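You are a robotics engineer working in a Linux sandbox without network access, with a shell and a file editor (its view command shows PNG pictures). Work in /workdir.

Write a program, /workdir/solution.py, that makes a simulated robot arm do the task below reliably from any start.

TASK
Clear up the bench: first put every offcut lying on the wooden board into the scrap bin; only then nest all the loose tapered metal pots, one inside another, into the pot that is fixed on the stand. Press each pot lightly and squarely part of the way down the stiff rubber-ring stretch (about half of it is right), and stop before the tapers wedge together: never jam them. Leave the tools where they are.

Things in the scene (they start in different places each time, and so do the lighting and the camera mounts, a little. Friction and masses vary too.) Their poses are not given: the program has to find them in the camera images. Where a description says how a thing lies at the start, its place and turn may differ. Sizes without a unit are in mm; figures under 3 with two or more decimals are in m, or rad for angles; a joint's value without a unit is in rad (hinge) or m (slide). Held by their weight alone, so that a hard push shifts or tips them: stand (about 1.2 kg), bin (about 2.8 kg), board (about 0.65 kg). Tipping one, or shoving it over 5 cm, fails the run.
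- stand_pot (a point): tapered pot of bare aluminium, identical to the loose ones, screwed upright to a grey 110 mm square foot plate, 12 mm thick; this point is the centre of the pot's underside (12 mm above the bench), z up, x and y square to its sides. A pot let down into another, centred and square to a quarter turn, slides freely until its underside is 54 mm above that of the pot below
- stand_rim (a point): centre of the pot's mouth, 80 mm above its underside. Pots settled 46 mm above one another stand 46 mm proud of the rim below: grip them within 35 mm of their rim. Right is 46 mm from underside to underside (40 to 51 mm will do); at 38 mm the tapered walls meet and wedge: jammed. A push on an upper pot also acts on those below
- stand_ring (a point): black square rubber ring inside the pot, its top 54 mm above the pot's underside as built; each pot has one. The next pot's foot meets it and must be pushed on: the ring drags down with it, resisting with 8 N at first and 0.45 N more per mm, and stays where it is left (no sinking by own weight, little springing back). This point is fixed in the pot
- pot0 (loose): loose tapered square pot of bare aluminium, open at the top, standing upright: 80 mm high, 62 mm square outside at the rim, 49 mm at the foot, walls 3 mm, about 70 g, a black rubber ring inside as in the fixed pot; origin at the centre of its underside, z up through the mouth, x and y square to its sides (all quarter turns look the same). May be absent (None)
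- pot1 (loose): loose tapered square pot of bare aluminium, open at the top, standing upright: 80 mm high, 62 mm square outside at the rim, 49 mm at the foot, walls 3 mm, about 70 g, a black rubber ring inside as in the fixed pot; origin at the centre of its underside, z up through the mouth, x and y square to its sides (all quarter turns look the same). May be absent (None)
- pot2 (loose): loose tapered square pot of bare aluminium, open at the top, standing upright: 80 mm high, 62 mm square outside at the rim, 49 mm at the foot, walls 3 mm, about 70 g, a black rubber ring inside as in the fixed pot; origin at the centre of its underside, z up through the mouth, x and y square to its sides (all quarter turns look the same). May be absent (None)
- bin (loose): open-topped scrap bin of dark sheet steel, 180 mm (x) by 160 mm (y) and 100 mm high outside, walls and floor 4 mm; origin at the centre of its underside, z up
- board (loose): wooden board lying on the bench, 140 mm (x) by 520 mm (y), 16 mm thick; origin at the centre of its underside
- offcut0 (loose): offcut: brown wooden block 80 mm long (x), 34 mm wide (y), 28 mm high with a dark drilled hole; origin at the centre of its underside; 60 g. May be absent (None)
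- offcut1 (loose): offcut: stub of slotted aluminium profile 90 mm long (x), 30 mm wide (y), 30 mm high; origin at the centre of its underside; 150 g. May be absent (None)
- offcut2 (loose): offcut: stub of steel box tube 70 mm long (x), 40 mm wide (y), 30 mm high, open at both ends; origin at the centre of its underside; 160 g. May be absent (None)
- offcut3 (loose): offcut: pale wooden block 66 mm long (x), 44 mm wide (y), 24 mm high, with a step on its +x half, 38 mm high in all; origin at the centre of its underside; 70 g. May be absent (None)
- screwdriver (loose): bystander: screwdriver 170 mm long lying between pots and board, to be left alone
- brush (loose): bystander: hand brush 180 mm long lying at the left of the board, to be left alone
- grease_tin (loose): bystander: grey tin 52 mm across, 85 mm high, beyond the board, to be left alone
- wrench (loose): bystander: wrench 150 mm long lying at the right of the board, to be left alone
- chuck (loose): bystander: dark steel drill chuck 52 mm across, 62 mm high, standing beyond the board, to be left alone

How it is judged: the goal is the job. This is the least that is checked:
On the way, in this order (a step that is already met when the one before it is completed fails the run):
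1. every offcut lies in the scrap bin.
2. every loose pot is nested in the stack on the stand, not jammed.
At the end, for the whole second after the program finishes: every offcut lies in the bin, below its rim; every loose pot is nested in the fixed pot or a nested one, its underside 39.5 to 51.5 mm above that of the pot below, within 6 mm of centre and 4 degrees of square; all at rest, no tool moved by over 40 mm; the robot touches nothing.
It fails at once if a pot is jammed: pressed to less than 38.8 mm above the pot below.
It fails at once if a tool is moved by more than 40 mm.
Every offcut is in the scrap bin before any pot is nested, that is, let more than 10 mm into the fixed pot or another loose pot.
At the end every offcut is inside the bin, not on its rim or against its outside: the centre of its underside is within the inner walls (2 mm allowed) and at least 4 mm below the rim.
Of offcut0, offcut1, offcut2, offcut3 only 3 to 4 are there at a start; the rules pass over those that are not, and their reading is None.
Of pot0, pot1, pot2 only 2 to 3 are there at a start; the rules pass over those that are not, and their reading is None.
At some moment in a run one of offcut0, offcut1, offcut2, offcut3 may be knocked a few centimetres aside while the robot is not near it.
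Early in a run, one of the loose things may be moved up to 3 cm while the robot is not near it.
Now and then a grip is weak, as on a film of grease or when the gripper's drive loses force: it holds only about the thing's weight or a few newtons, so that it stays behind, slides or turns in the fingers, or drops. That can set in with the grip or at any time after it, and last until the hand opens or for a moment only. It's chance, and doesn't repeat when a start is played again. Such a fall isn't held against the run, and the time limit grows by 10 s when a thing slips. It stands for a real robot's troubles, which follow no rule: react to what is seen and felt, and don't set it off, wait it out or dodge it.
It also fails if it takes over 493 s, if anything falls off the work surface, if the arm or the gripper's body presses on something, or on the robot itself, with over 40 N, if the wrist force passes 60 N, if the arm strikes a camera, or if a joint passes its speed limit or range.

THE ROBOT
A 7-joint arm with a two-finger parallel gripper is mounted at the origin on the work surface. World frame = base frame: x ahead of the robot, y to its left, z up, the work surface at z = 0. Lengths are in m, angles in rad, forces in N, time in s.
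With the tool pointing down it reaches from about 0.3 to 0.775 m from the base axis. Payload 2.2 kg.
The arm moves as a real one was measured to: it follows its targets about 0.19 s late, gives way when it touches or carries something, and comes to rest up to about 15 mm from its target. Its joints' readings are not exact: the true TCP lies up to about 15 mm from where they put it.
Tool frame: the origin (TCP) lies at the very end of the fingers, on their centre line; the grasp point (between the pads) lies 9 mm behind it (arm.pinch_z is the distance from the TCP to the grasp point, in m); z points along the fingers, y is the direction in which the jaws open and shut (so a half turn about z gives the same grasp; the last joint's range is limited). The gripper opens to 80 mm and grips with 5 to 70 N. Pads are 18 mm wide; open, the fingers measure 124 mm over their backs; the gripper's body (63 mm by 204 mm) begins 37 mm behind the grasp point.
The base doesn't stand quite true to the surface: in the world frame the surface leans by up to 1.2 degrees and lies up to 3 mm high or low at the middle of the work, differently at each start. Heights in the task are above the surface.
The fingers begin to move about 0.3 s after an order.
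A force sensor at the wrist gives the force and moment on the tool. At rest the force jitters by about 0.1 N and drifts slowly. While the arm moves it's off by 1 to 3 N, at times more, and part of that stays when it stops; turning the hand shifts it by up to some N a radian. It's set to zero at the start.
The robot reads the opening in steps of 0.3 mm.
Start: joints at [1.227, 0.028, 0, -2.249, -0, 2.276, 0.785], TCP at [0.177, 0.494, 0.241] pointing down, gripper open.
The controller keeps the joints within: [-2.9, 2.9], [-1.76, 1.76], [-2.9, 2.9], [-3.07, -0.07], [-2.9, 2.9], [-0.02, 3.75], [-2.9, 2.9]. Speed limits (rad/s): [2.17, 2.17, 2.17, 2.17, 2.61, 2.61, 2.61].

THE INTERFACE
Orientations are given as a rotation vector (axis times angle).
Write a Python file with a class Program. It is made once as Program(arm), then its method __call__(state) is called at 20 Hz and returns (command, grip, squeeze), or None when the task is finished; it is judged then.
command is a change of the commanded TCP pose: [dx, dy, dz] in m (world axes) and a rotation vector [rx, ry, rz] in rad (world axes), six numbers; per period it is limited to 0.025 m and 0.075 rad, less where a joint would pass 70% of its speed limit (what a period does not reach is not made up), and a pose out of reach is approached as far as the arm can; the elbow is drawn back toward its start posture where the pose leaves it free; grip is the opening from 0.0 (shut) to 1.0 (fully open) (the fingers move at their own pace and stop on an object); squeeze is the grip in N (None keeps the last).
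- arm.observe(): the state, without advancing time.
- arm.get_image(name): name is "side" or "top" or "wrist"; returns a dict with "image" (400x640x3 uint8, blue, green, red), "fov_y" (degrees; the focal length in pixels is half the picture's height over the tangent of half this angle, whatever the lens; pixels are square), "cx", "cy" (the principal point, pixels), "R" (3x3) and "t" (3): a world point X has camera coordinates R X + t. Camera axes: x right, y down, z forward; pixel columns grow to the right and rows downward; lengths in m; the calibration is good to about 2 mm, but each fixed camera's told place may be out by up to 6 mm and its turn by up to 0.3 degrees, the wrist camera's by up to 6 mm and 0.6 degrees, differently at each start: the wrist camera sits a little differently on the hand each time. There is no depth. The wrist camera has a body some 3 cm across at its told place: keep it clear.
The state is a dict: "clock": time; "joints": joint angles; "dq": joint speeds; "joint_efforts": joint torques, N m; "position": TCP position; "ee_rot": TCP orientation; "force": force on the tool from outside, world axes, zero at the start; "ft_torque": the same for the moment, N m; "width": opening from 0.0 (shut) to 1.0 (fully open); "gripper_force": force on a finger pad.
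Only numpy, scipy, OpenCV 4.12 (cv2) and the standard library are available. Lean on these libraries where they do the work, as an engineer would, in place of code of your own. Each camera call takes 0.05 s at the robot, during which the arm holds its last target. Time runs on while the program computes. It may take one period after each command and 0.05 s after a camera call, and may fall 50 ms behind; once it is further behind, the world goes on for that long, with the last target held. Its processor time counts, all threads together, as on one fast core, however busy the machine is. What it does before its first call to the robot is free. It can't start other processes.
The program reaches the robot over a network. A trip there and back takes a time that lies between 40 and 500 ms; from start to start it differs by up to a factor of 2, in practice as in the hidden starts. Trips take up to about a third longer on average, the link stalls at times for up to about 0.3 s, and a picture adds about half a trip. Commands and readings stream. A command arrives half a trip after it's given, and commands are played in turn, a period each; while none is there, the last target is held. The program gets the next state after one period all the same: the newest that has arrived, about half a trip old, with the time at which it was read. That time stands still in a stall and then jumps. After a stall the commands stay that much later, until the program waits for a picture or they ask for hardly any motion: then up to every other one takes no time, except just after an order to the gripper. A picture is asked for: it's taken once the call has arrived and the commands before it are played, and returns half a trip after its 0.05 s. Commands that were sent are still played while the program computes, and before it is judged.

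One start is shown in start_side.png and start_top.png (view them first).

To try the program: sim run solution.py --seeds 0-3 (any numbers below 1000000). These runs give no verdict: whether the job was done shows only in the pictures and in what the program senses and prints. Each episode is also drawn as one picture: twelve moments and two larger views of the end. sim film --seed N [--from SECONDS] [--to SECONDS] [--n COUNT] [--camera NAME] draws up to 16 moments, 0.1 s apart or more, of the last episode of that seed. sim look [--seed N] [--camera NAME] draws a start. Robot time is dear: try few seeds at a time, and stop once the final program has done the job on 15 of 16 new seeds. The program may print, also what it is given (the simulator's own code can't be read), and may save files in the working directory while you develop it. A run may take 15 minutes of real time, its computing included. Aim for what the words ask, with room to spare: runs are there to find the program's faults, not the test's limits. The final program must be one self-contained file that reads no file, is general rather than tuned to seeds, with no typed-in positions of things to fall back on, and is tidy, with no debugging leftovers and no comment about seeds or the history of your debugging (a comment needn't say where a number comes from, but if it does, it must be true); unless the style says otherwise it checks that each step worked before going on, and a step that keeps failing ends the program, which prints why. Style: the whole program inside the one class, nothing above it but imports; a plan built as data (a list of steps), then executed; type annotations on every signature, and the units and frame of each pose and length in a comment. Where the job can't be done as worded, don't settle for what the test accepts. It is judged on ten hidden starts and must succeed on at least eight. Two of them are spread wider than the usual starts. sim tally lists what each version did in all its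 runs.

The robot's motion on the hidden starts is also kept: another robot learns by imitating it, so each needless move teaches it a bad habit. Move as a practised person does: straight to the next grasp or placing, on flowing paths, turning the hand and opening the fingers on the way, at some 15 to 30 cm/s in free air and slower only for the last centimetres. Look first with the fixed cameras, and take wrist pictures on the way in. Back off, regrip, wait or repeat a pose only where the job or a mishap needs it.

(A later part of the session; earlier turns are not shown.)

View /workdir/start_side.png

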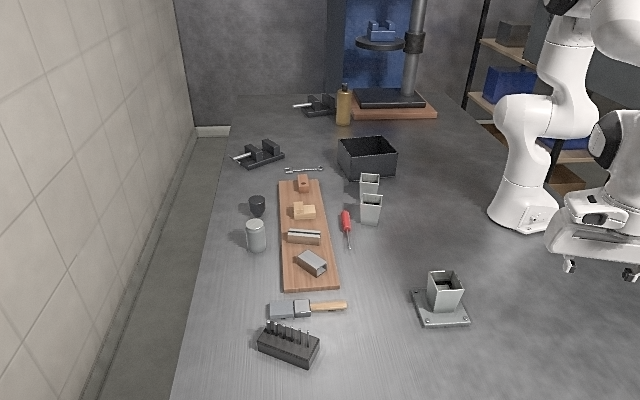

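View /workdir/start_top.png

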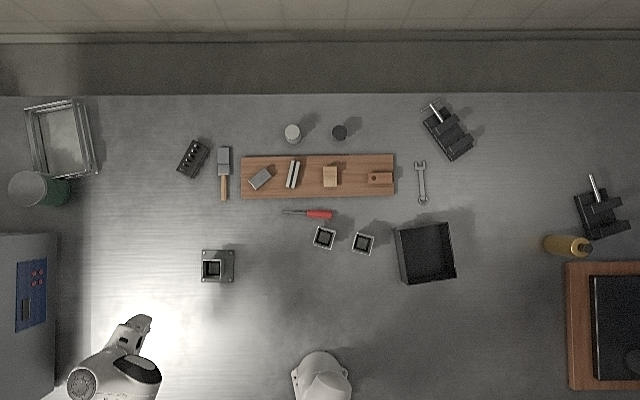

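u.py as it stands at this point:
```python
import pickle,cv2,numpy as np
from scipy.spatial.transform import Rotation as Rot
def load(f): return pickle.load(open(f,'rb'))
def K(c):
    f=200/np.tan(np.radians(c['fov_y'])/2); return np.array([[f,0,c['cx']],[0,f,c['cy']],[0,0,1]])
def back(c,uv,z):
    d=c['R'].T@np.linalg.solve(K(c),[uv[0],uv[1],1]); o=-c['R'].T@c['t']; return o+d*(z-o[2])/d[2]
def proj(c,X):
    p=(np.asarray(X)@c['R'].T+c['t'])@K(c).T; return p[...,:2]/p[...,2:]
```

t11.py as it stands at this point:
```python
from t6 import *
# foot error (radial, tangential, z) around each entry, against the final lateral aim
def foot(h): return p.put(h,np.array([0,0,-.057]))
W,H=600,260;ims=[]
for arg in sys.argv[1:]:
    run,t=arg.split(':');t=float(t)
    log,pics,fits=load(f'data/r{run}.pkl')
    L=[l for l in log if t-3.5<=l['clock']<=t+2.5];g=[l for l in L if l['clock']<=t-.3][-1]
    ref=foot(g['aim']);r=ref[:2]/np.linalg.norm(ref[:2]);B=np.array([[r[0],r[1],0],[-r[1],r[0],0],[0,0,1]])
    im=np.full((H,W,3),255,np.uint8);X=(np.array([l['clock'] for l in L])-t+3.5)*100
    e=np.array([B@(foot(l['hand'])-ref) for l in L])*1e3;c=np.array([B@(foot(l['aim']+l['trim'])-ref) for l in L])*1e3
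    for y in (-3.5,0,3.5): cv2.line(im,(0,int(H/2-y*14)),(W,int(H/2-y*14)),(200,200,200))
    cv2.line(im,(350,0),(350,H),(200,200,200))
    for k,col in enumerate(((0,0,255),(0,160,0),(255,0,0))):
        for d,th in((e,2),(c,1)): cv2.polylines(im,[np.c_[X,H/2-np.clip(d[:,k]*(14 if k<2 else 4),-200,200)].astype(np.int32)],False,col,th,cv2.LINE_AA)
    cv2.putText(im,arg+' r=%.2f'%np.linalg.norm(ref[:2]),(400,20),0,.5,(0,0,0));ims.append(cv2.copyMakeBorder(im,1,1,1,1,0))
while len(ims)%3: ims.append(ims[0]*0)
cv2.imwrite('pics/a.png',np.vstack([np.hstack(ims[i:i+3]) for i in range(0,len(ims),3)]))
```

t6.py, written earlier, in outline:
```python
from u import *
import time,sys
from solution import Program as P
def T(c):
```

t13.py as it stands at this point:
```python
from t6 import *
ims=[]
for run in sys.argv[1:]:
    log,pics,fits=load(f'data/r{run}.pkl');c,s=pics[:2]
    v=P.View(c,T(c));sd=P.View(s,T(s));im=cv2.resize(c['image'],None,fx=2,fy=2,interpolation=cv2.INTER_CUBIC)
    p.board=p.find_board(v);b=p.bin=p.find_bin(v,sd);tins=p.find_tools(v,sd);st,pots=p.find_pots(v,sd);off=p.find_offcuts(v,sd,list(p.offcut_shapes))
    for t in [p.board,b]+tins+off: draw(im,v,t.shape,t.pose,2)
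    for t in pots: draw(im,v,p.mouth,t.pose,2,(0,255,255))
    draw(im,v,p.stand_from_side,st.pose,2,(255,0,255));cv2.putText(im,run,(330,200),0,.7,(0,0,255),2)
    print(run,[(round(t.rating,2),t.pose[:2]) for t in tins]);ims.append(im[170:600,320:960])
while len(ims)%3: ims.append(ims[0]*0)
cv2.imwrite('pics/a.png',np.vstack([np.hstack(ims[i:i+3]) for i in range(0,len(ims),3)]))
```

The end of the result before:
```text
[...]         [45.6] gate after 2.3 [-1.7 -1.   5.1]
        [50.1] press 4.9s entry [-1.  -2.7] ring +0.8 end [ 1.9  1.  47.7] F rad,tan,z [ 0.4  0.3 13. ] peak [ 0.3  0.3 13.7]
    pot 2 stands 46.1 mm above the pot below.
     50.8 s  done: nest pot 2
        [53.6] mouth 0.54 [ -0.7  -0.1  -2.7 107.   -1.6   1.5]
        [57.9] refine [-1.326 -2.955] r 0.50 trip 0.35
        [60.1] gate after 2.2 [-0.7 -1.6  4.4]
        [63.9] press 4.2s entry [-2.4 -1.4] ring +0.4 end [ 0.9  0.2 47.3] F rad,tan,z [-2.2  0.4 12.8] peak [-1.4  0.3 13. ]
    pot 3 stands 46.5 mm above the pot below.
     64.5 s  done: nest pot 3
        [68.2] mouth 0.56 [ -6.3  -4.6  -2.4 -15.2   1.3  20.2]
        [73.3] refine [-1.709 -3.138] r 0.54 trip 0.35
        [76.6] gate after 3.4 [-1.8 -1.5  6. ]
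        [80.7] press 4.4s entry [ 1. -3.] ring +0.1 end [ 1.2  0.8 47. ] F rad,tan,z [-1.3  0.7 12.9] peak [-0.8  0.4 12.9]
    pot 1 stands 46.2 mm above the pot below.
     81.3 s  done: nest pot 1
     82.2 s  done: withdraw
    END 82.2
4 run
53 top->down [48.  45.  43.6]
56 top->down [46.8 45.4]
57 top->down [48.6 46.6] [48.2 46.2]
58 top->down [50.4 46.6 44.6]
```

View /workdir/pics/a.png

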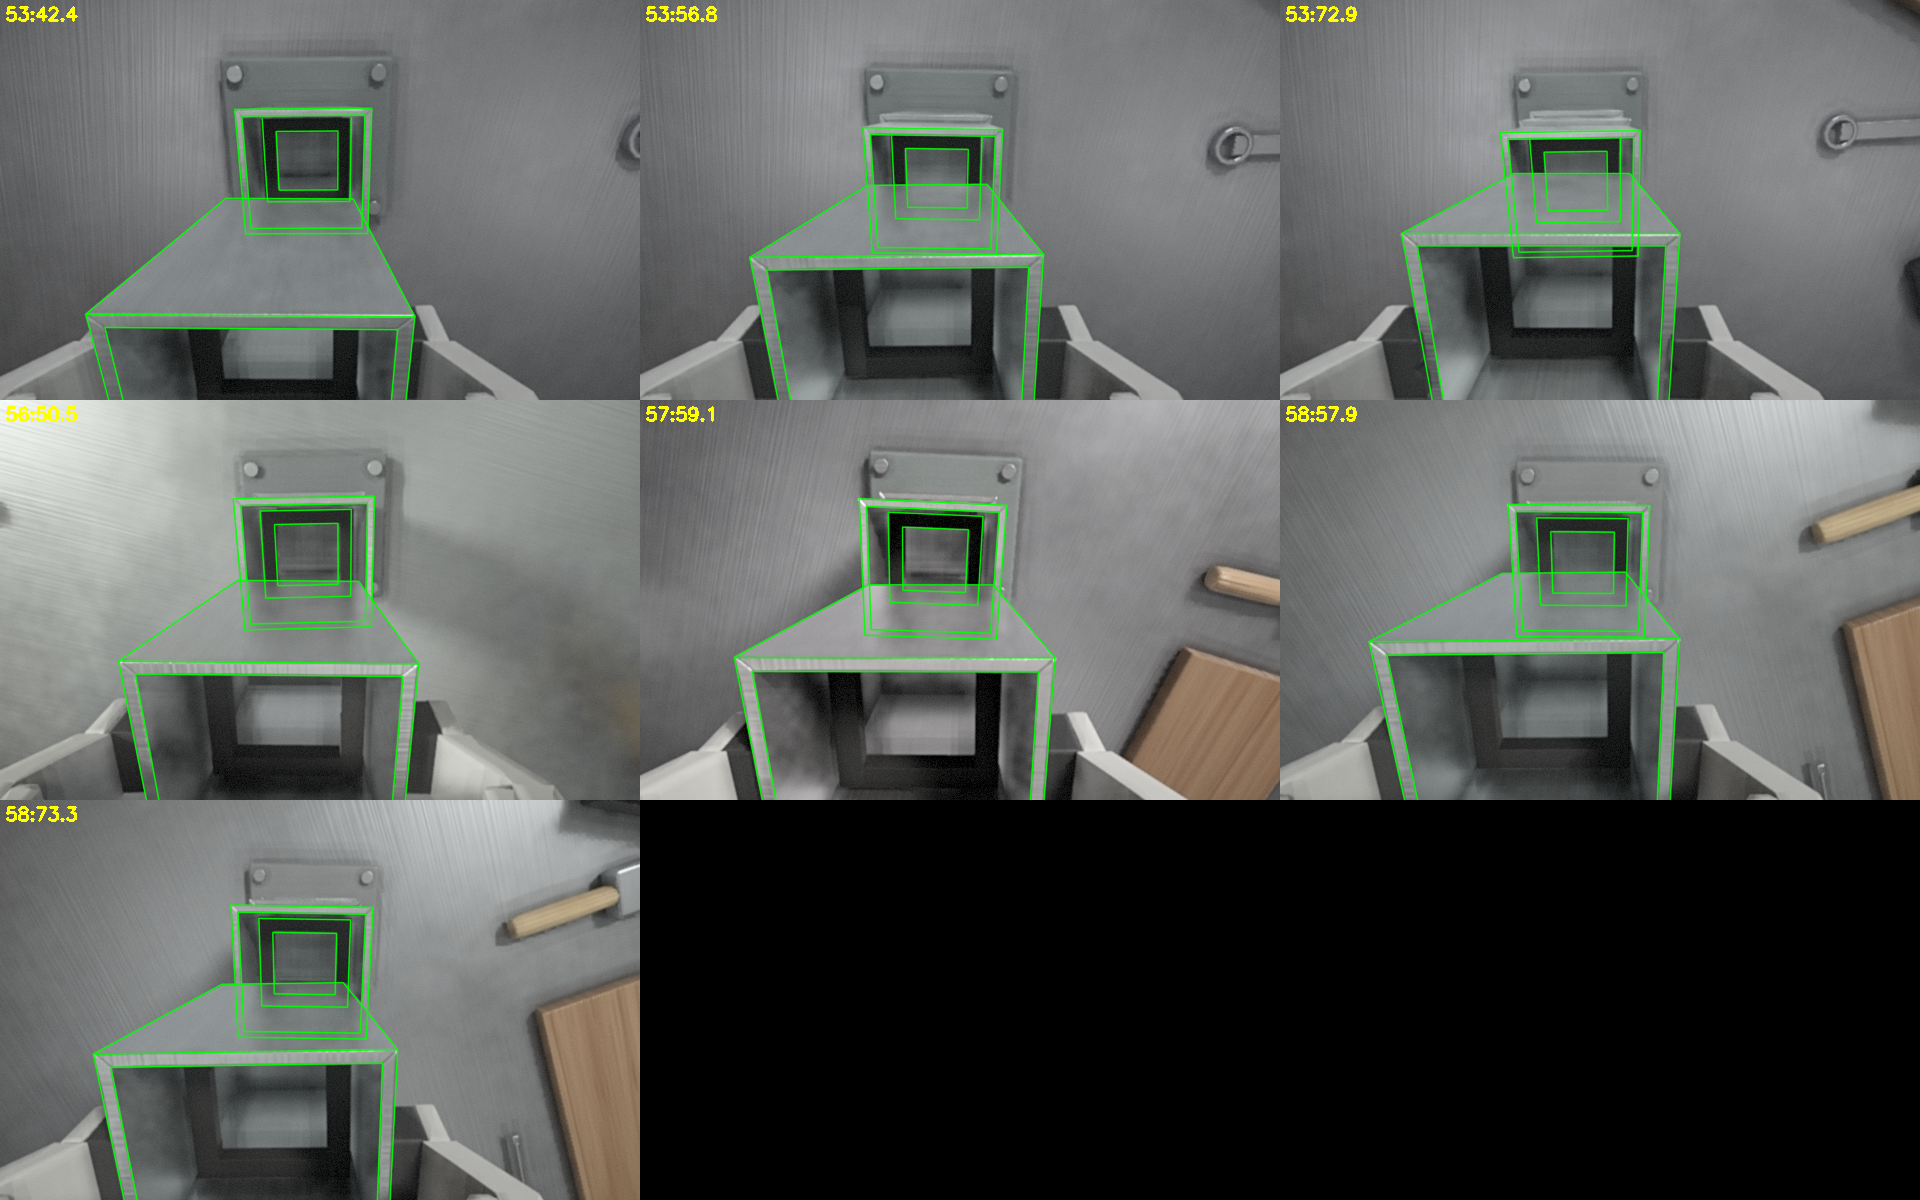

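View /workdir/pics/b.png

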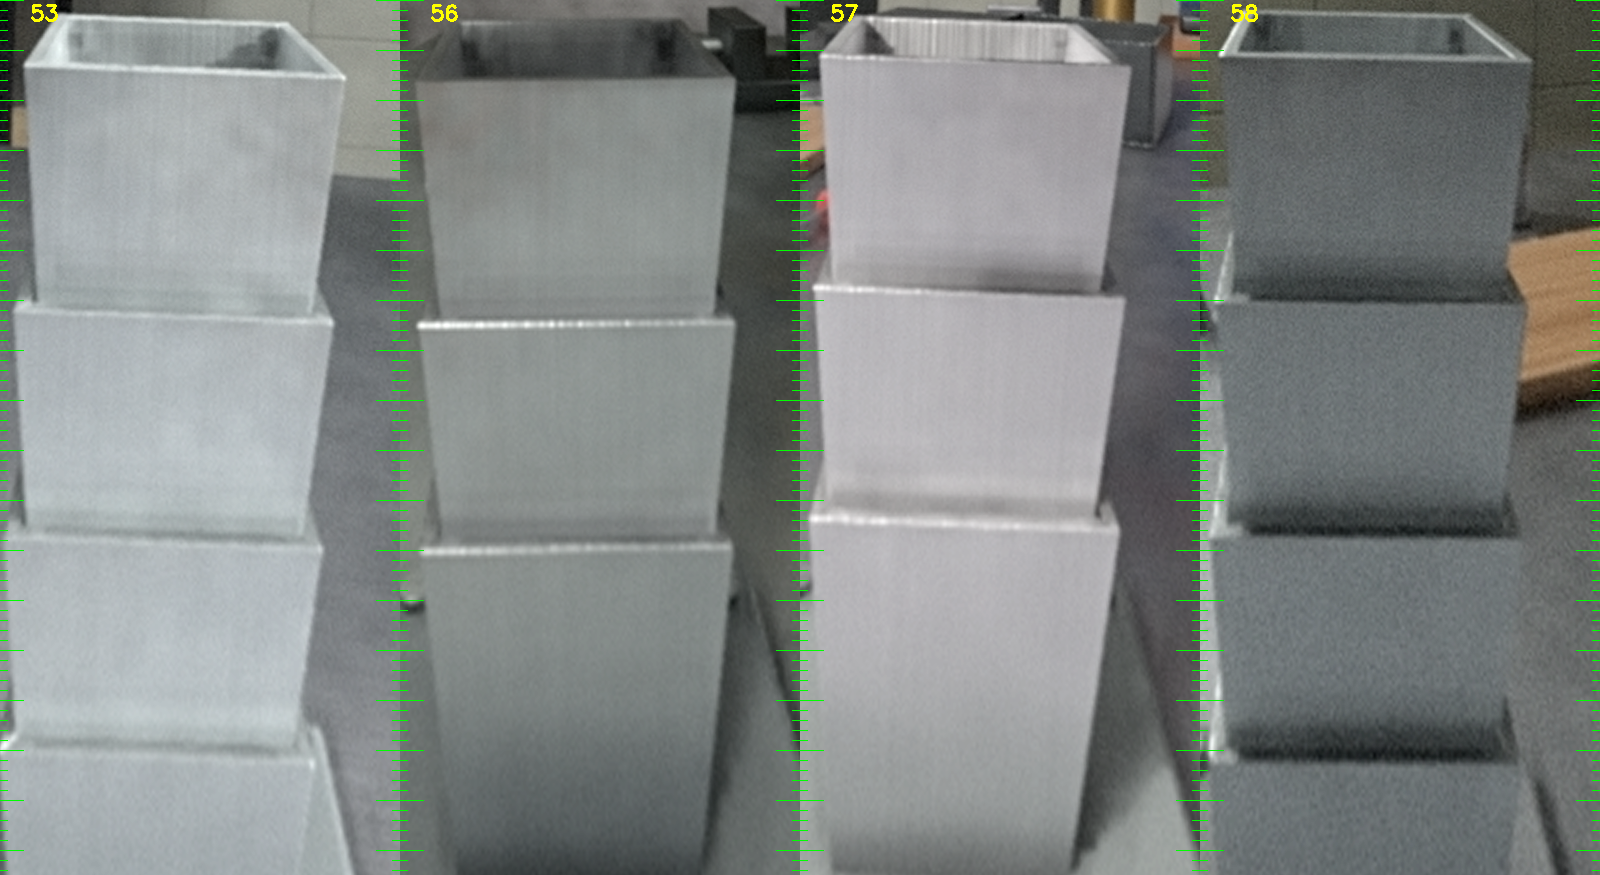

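```bash
cd /workdir && export OMP_NUM_THREADS=1 OPENBLAS_NUM_THREADS=1; awk '/seed 53/,/seed 56/' o2.txt | grep held; python3 - <<'E'
from u import *
ims=[]
log,pics,fits=load('data/r53.pkl')
for t in (35.6,42.4,72.9,80.5):
    i=min((i for i,p in enumerate(pics) if p['name']=='wrist'),key=lambda i:abs(pics[i]['st']['clock']-t));a=cv2.resize(pics[i]['image'][90:270,170:420],None,fx=3.6,fy=3.6,interpolation=cv2.INTER_CUBIC);a=cv2.normalize(a,None,0,255,cv2.NORM_MINMAX);im=a.copy()
    for k,es in fits:
        if k==i:
            for e in es:
                for q in np.linspace(*e,4): cv2.circle(im,tuple(((q-[170,90]+.5)*3.6).astype(int).tolist()),2,(0,255,0),-1)
    ims.append(im)
cv2.imwrite('pics/b.png',np.vstack([np.hstack(ims[:2]),np.hstack(ims[2:])]))
for t0 in (39.0,76.6):
  for l in log:
    if t0<l['clock']<t0+1.3 and round(l['clock']/.05)%3==0:
        y=l['hand'][3];R=np.array([[np.cos(y),np.sin(y),0],[-np.sin(y),np.cos(y),0],[0,0,1]]);print('%.2f'%l['clock'],(R@l['force']).round(1),(R@l['ft_torque']).round(2),((l['hand']-l['aim'])*1e3).round(1))
E
python3 t11.py 53:38.7 53:44.1 53:76.4 56:52.2 58:45.6 58:76.6
```

View /workdir/pics/b.png

View /workdir/pics/a.png

```text
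        [35.6] held [ -5.7   0.1  31.3  -7.   -7.4 -49.7] w 32.7 r 0.47
        [42.4] held [ -5.6  -0.   31.4  -2.7  -6.9 -47.6] w 32.7 r 0.44
        [48.9] held [ -5.4  -0.   31.6  -0.3  -6.5 -49.4] w 32.8 r 0.41
        [56.8] held [ 1.  -0.1 21.1  6.  14.4  7.3] w 21.8 r 0.48
        [64.0] held [ 0.9 -0.1 21.1  3.9 21.8  9.5] w 21.9 r 0.53
        [72.9] held [ 3.7  0.  15.4  2.5 -3.2 -0.1] w 20.3 r 0.47
        [80.5] held [ 3.8  0.  15.4  3.6 -3.1 -2.7] w 20.3 r 0.45
        [88.2] held [ 3.7  0.  15.4  1.6  1.7 -4.9] w 20.3 r 0.45
39.02 [-0.3  0.5 -0.9] [ 0.04 -0.03  0.01] [ 1.  -0.4 12.5  2.7  6.7  2.8]
39.17 [-0.4  0.1 -0.7] [ 0.03 -0.03  0.01] [ 0.9 -0.6 15.1  3.   5.1  2.4]
39.33 [-0.2  0.6 -0.2] [ 0.04 -0.05  0.01] [ 0.2 -0.1 16.4  3.   2.8  0.4]
39.58 [-0.2  0.5  1.6] [ 0.18 -0.08 -0.01] [-1.1  1.2 18.5  3.1  0.4 -1.4]
39.62 [0.4 0.5 2.2] [ 0.22 -0.13 -0.01] [-1.   1.1 15.7  2.9  0.1 -1.8]
39.77 [0.6 0.8 4.2] [ 0.33 -0.23 -0.03] [-1.   0.9  7.4  2.5 -1.  -3.1]
39.88 [0.9 0.8 5.1] [ 0.4  -0.27 -0.03] [-0.9  0.8  1.9  2.3 -1.7 -4. ]
39.92 [1.  1.  5.6] [ 0.44 -0.31 -0.03] [-0.9  0.8  0.6  2.2 -2.  -4.3]
40.23 [1.5 1.1 7.6] [ 0.54 -0.39 -0.04] [ -0.8   0.4 -15.    1.8  -4.2  -6.3]
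76.67 [-0.2  0.2 -0.7] [0.06 0.05 0.01] [ 0.4 -0.4 12.   7.3 -0.9  3.8]
76.82 [-0.3  0.  -0.5] [0.06 0.04 0.  ] [ 0.5 -0.3 14.7  7.5 -1.   3.9]
76.97 [-0.2  0.2 -0.3] [0.04 0.06 0.01] [ 0.   0.2 16.6  7.   0.5  4.7]
77.12 [-0.1  0.3 -0.6] [0.06 0.04 0.01] [-1.9  2.  16.4  6.4  5.7  9.1]
77.27 [ 0.3  0.1 -0.4] [ 0.01  0.06 -0.  ] [-3.3  3.5 16.7  6.   9.7 12.3]
77.42 [-0.  -0.1  1.7] [ 0.03 -0.    0.01] [-3.2  3.8 18.8  5.9  9.5 11.5]
77.72 [0.5 0.6 4.3] [ 0.2  -0.24  0.02] [-2.9  3.2  7.9  5.   6.4  8. ]
77.87 [0.8 1.1 5.8] [ 0.36 -0.37  0.03] [-2.8  2.7  0.2  3.9  4.7  5.6]
```

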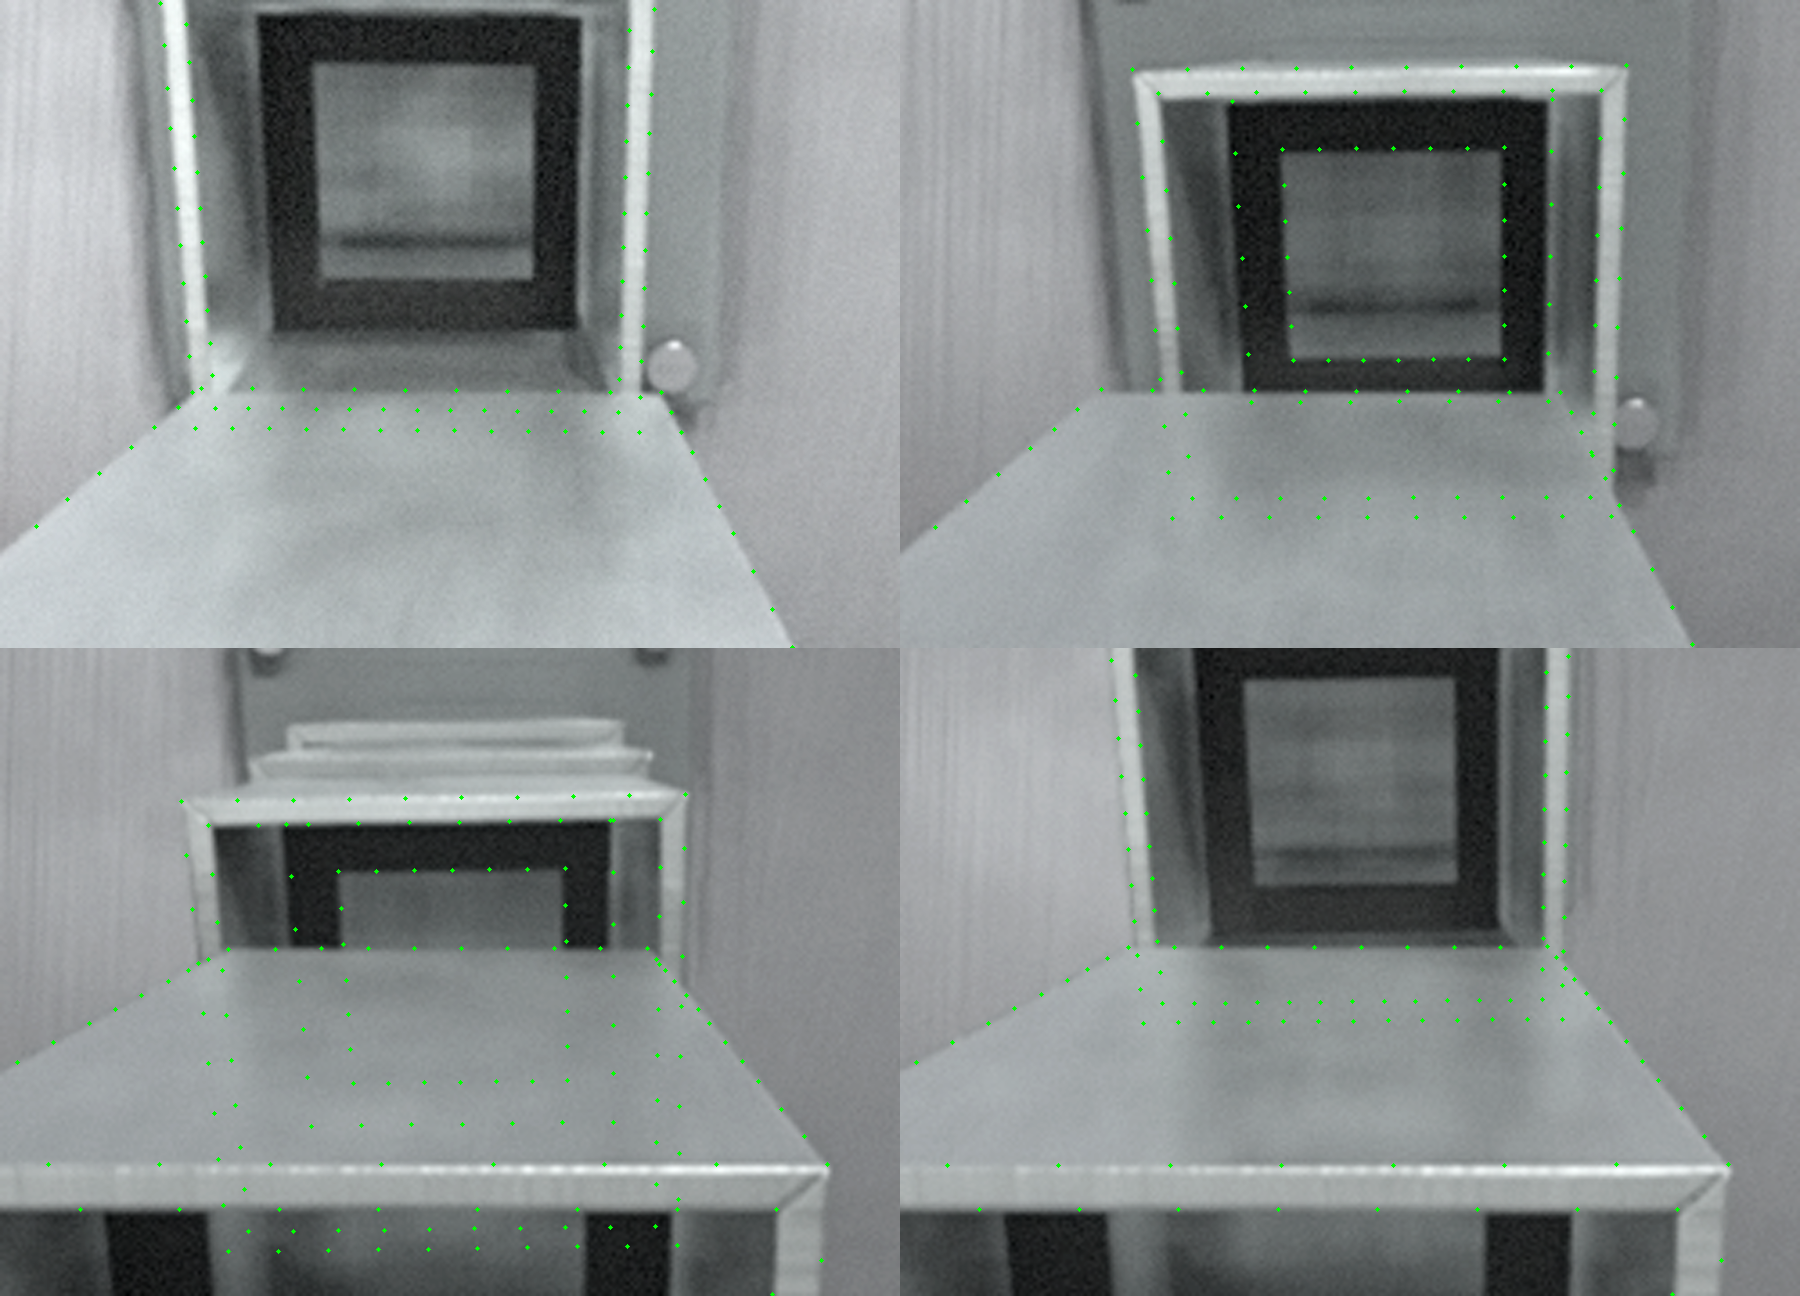

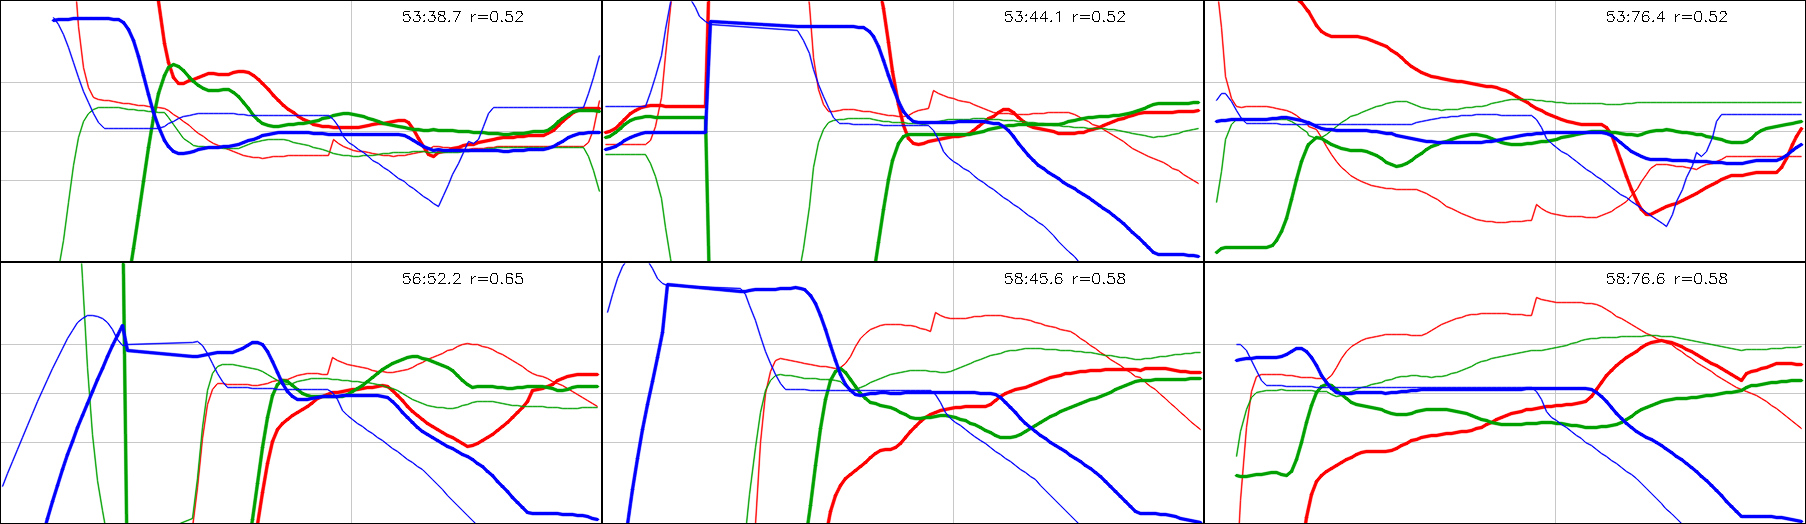

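```bash
cd /workdir && export OMP_NUM_THREADS=1 OPENBLAS_NUM_THREADS=1; cat > t18.py <<'E'
from t6 import *
def foot(h): return p.put(h,np.array([0,0,-.057]))
X=[];LM=[];cat=[]
for run in (40,41,42,43,47,50,51,52,53,54,55,56,57,58,5,6,2):
    log,pics,fits=load(f'data/r{run}.pkl');az=np.array([l['aim'][2] for l in log]);F=np.array([l['force'] for l in log]);M=np.array([l['ft_torque'] for l in log])
    for i in range(30,len(log)-120):
        l=log[i]
        if not(l['g']==0 and .7<l['width']<.78 and np.ptp(az[i-7:i+1])<1e-6 and az[i+1]<az[i]-1e-5 and .1<az[i]<.27 and az[i+20]<az[i]-.012 and np.linalg.norm(log[i+20]['aim'][:2]-l['aim'][:2])<.004): continue
        ref=foot(l['aim']);r=ref[:2]/np.linalg.norm(ref[:2]);B=np.array([[r[0],r[1],0],[-r[1],r[0],0],[0,0,1]])
        e=np.array([B@(foot(x['hand'])-ref) for x in log[i:i+60]])*1e3;k=np.argmax(e[:,2]<e[0,2]-4)
        f=F[i:i+110]-F[i-7:i+1].mean(0);m=M[i:i+110]-M[i-7:i+1].mean(0)
        if run>10: X.append(np.r_[B[:2]@l['trim'][:3]*1e3,B[:2,:2]@l['trim'][4:]*1e3,B[:2,:2]@(l['hand']-l['aim'])[4:]*1e3,(B[0]@(log[i+1]['trim']-l['trim'])[:3])*1e3,e[0,:2],e[k,:2]])
        j=np.argmax(f[:,2]>1.5)
        if e[min(j,59),2]>e[0,2]-14:
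            j=np.argmax(f[:,2]>3)+3;cat.append((run,l['clock'],f[j-2:j+1].mean(0),m[j-2:j+1].mean(0),l['hand'][3]))
        else:
            for q in range(j-8,j):
                if np.hypot(*f[q,:2])>1: LM.append((f[q,0],-m[q,1]));LM.append((f[q,1],m[q,0]))
X=np.array(X);print(len(X));LM=np.array(LM);print('lever',len(LM),LM[:,0]@LM[:,1]/(LM[:,0]@LM[:,0]))
for name,cols,t in (('rad',[0,6,7],9),('rad',[0,3,5,6,7],9),('tan',[1,8],10),('tan',[1,2,4,8],10)):
    A=np.c_[X[:,cols],np.ones(len(X))];w=np.linalg.lstsq(A,X[:,t],rcond=None)[0];print(name,cols,w,'mean %.2f sd %.2f -> %.2f'%(X[:,t].mean(),X[:,t].std(),(A@w-X[:,t]).std()))
for run,t,f,m,y in cat:
    R=np.array([[np.cos(y),np.sin(y)],[-np.sin(y),np.cos(y)]])
    print(run,'%.1f'%t,f,*[R@((np.array([-m[1],m[0]])-L*f[:2])/f[2])*1e3 for L in (.06,.165,.22)])
E
python3 t18.py
```

```text
33
lever 126 0.2144981295571896
rad [0, 6, 7] [ 0.23  0.62  0.19 -1.54] mean -0.62 sd 1.45 -> 1.30
rad [0, 3, 5, 6, 7] [ 0.3  -0.03  0.14  0.27  0.27 -2.2 ] mean -0.62 sd 1.45 -> 0.90
tan [1, 8] [ 0.08  0.62 -0.08] mean -0.30 sd 1.32 -> 1.14
tan [1, 2, 4, 8] [-0.13  0.1   0.06  0.22 -0.22] mean -0.30 sd 1.32 -> 0.95
42 64.2 [-0.19  0.19  2.04] [-14.45 -21.56] [ -2.4  -14.42] [  3.91 -10.68]
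47 73.9 [-1.45 -0.31  3.8 ] [ 32.19 -25.06] [6.68 7.08] [-6.68 23.91]
53 38.5 [-0.2   0.27  3.  ] [21.01 58.01] [10.58 52.49] [ 5.11 49.6 ]
53 76.2 [-0.25  0.56  4.33] [38.66 19.32] [24.19 15.65] [16.61 13.73]
5 61.2 [-1.45 -0.23  5.17] [  5.76 -88.81] [  7.84 -58.98] [  8.94 -43.36]
2 50.9 [0.29 0.27 1.82] [ 6.08 12.38] [-4.22 32.67] [-9.61 43.29]
```

```bash
cd /workdir && export OMP_NUM_THREADS=1 OPENBLAS_NUM_THREADS=1; cat > t19.py <<'E'
from t6 import *
import os
S=[]
for i in range(59):
    if i<40: d=load(f'data/s{i}.pkl');c,s=d['top'],d['side']
    else: c,s=load(f'data/r{i}.pkl')[1][:2]
    v=P.View(c,T(c));sd=P.View(s,T(s));p.board=p.find_board(v);p.bin=p.find_bin(v,sd);st,pots=p.find_pots(v,sd);off=p.find_offcuts(v,sd,list(p.offcut_shapes))
    S.append((i,p.bin.pose,p.bin.rating,st.pose,st.rating,[t.pose for t in pots],[t.pose for t in off]))
    if i==2: im=cv2.resize(c['image'],None,fx=2.5,fy=2.5);v0=v
pickle.dump(S,open('data/scenes.pkl','wb'))
for i,b,br,st,sr,pots,off in S:
    for q,col in [(b+[0,0,.1,0,0,0],(255,0,0)),(st,(255,0,255))]+[(x,(0,255,255)) for x in pots]+[(x,(0,255,0)) for x in off]: cv2.circle(im,tuple((v0.project(q[:3])*2.5).astype(int).tolist()),4,col,-1)
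print('bin',sorted((round(s[2],2),s[0],s[1][:2].round(2).tolist()) for s in S)[:6]);print('stand',sorted((round(s[4],2),s[0],s[3][:2].round(2).tolist()) for s in S)[:8])
print('r max offcut',max(np.hypot(*o[:2]) for s in S for o in s[6]),'stand',max(np.hypot(*s[3][:2]) for s in S),min(np.hypot(*s[3][:2]) for s in S),'bin',max(np.hypot(*s[1][:2]) for s in S),min(np.hypot(*s[1][:2]) for s in S),'pots',min(np.hypot(*o[:2]) for s in S for o in s[5]))
cv2.imwrite('pics/a.png',im)
for run in (40,41,42,43,52,53,54,55,56,57,58,51):
    pics=load(f'data/r{run}.pkl')[1];c=[q for q in pics if q['name']=='top'];v=P.View(c[0],T(c[0]));p.board=p.find_board(v);p.bin=p.Thing('b',p.bin_shape,S[run][1]);v=P.View(c[-1],T(c[-1]))
    print(run,[(round(r,2),round(np.linalg.norm(q[:2]-S[run][3][:2]),2)) for r,q in p.pot_candidates(v)[:3]])
E
python3 t19.py
```

View /workdir/pics/a.png

```text
bin [(0.57, 25, [0.33, 0.37]), (0.59, 5, [0.4, 0.35]), (0.61, 38, [0.41, 0.35]), (0.65, 15, [0.4, 0.39]), (0.67, 30, [0.5, 0.45]), (0.67, 49, [0.39, 0.31])]
stand [(0.46, 2, [0.43, 0.48]), (0.46, 54, [0.41, 0.41]), (0.5, 7, [0.49, 0.48]), (0.5, 24, [0.35, 0.39]), (0.51, 21, [0.52, 0.25]), (0.52, 31, [0.38, 0.33]), (0.52, 33, [0.41, 0.42]), (0.56, 27, [0.39, 0.41])]
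r max offcut 0.7265283623355988 stand 0.7079458285619983 0.4355042777571892 bin 0.7110386768664557 0.42822891074751135 pots 0.414285906711778
40 [(0.53, np.float64(0.05)), (0.39, np.float64(0.11)), (0.35, np.float64(0.06))]
41 [(0.37, np.float64(0.09)), (0.34, np.float64(0.19)), (0.33, np.float64(0.73))]
42 [(0.34, np.float64(0.12)), (0.33, np.float64(0.09)), (0.31, np.float64(0.14))]
43 [(0.45, np.float64(0.1)), (0.44, np.float64(0.05)), (0.44, np.float64(0.23))]
52 [(0.55, np.float64(0.04)), (0.43, np.float64(0.1)), (0.41, np.float64(0.04))]
53 [(0.44, np.float64(0.09)), (0.4, np.float64(0.79)), (0.36, np.float64(0.78))]
54 [(0.43, np.float64(0.04)), (0.43, np.float64(0.23)), (0.35, np.float64(0.09))]
55 [(0.47, np.float64(0.07)), (0.43, np.float64(0.06)), (0.37, np.float64(0.23))]
56 [(0.42, np.float64(0.23)), (0.38, np.float64(0.12)), (0.36, np.float64(0.2))]
57 [(0.49, np.float64(0.02)), (0.36, np.float64(0.1)), (0.34, np.float64(0.09))]
58 [(0.48, np.float64(0.05)), (0.35, np.float64(0.11)), (0.32, np.float64(0.11))]
51 [(0.52, np.float64(0.02)), (0.42, np.float64(0.0)), (0.39, np.float64(0.06))]
```

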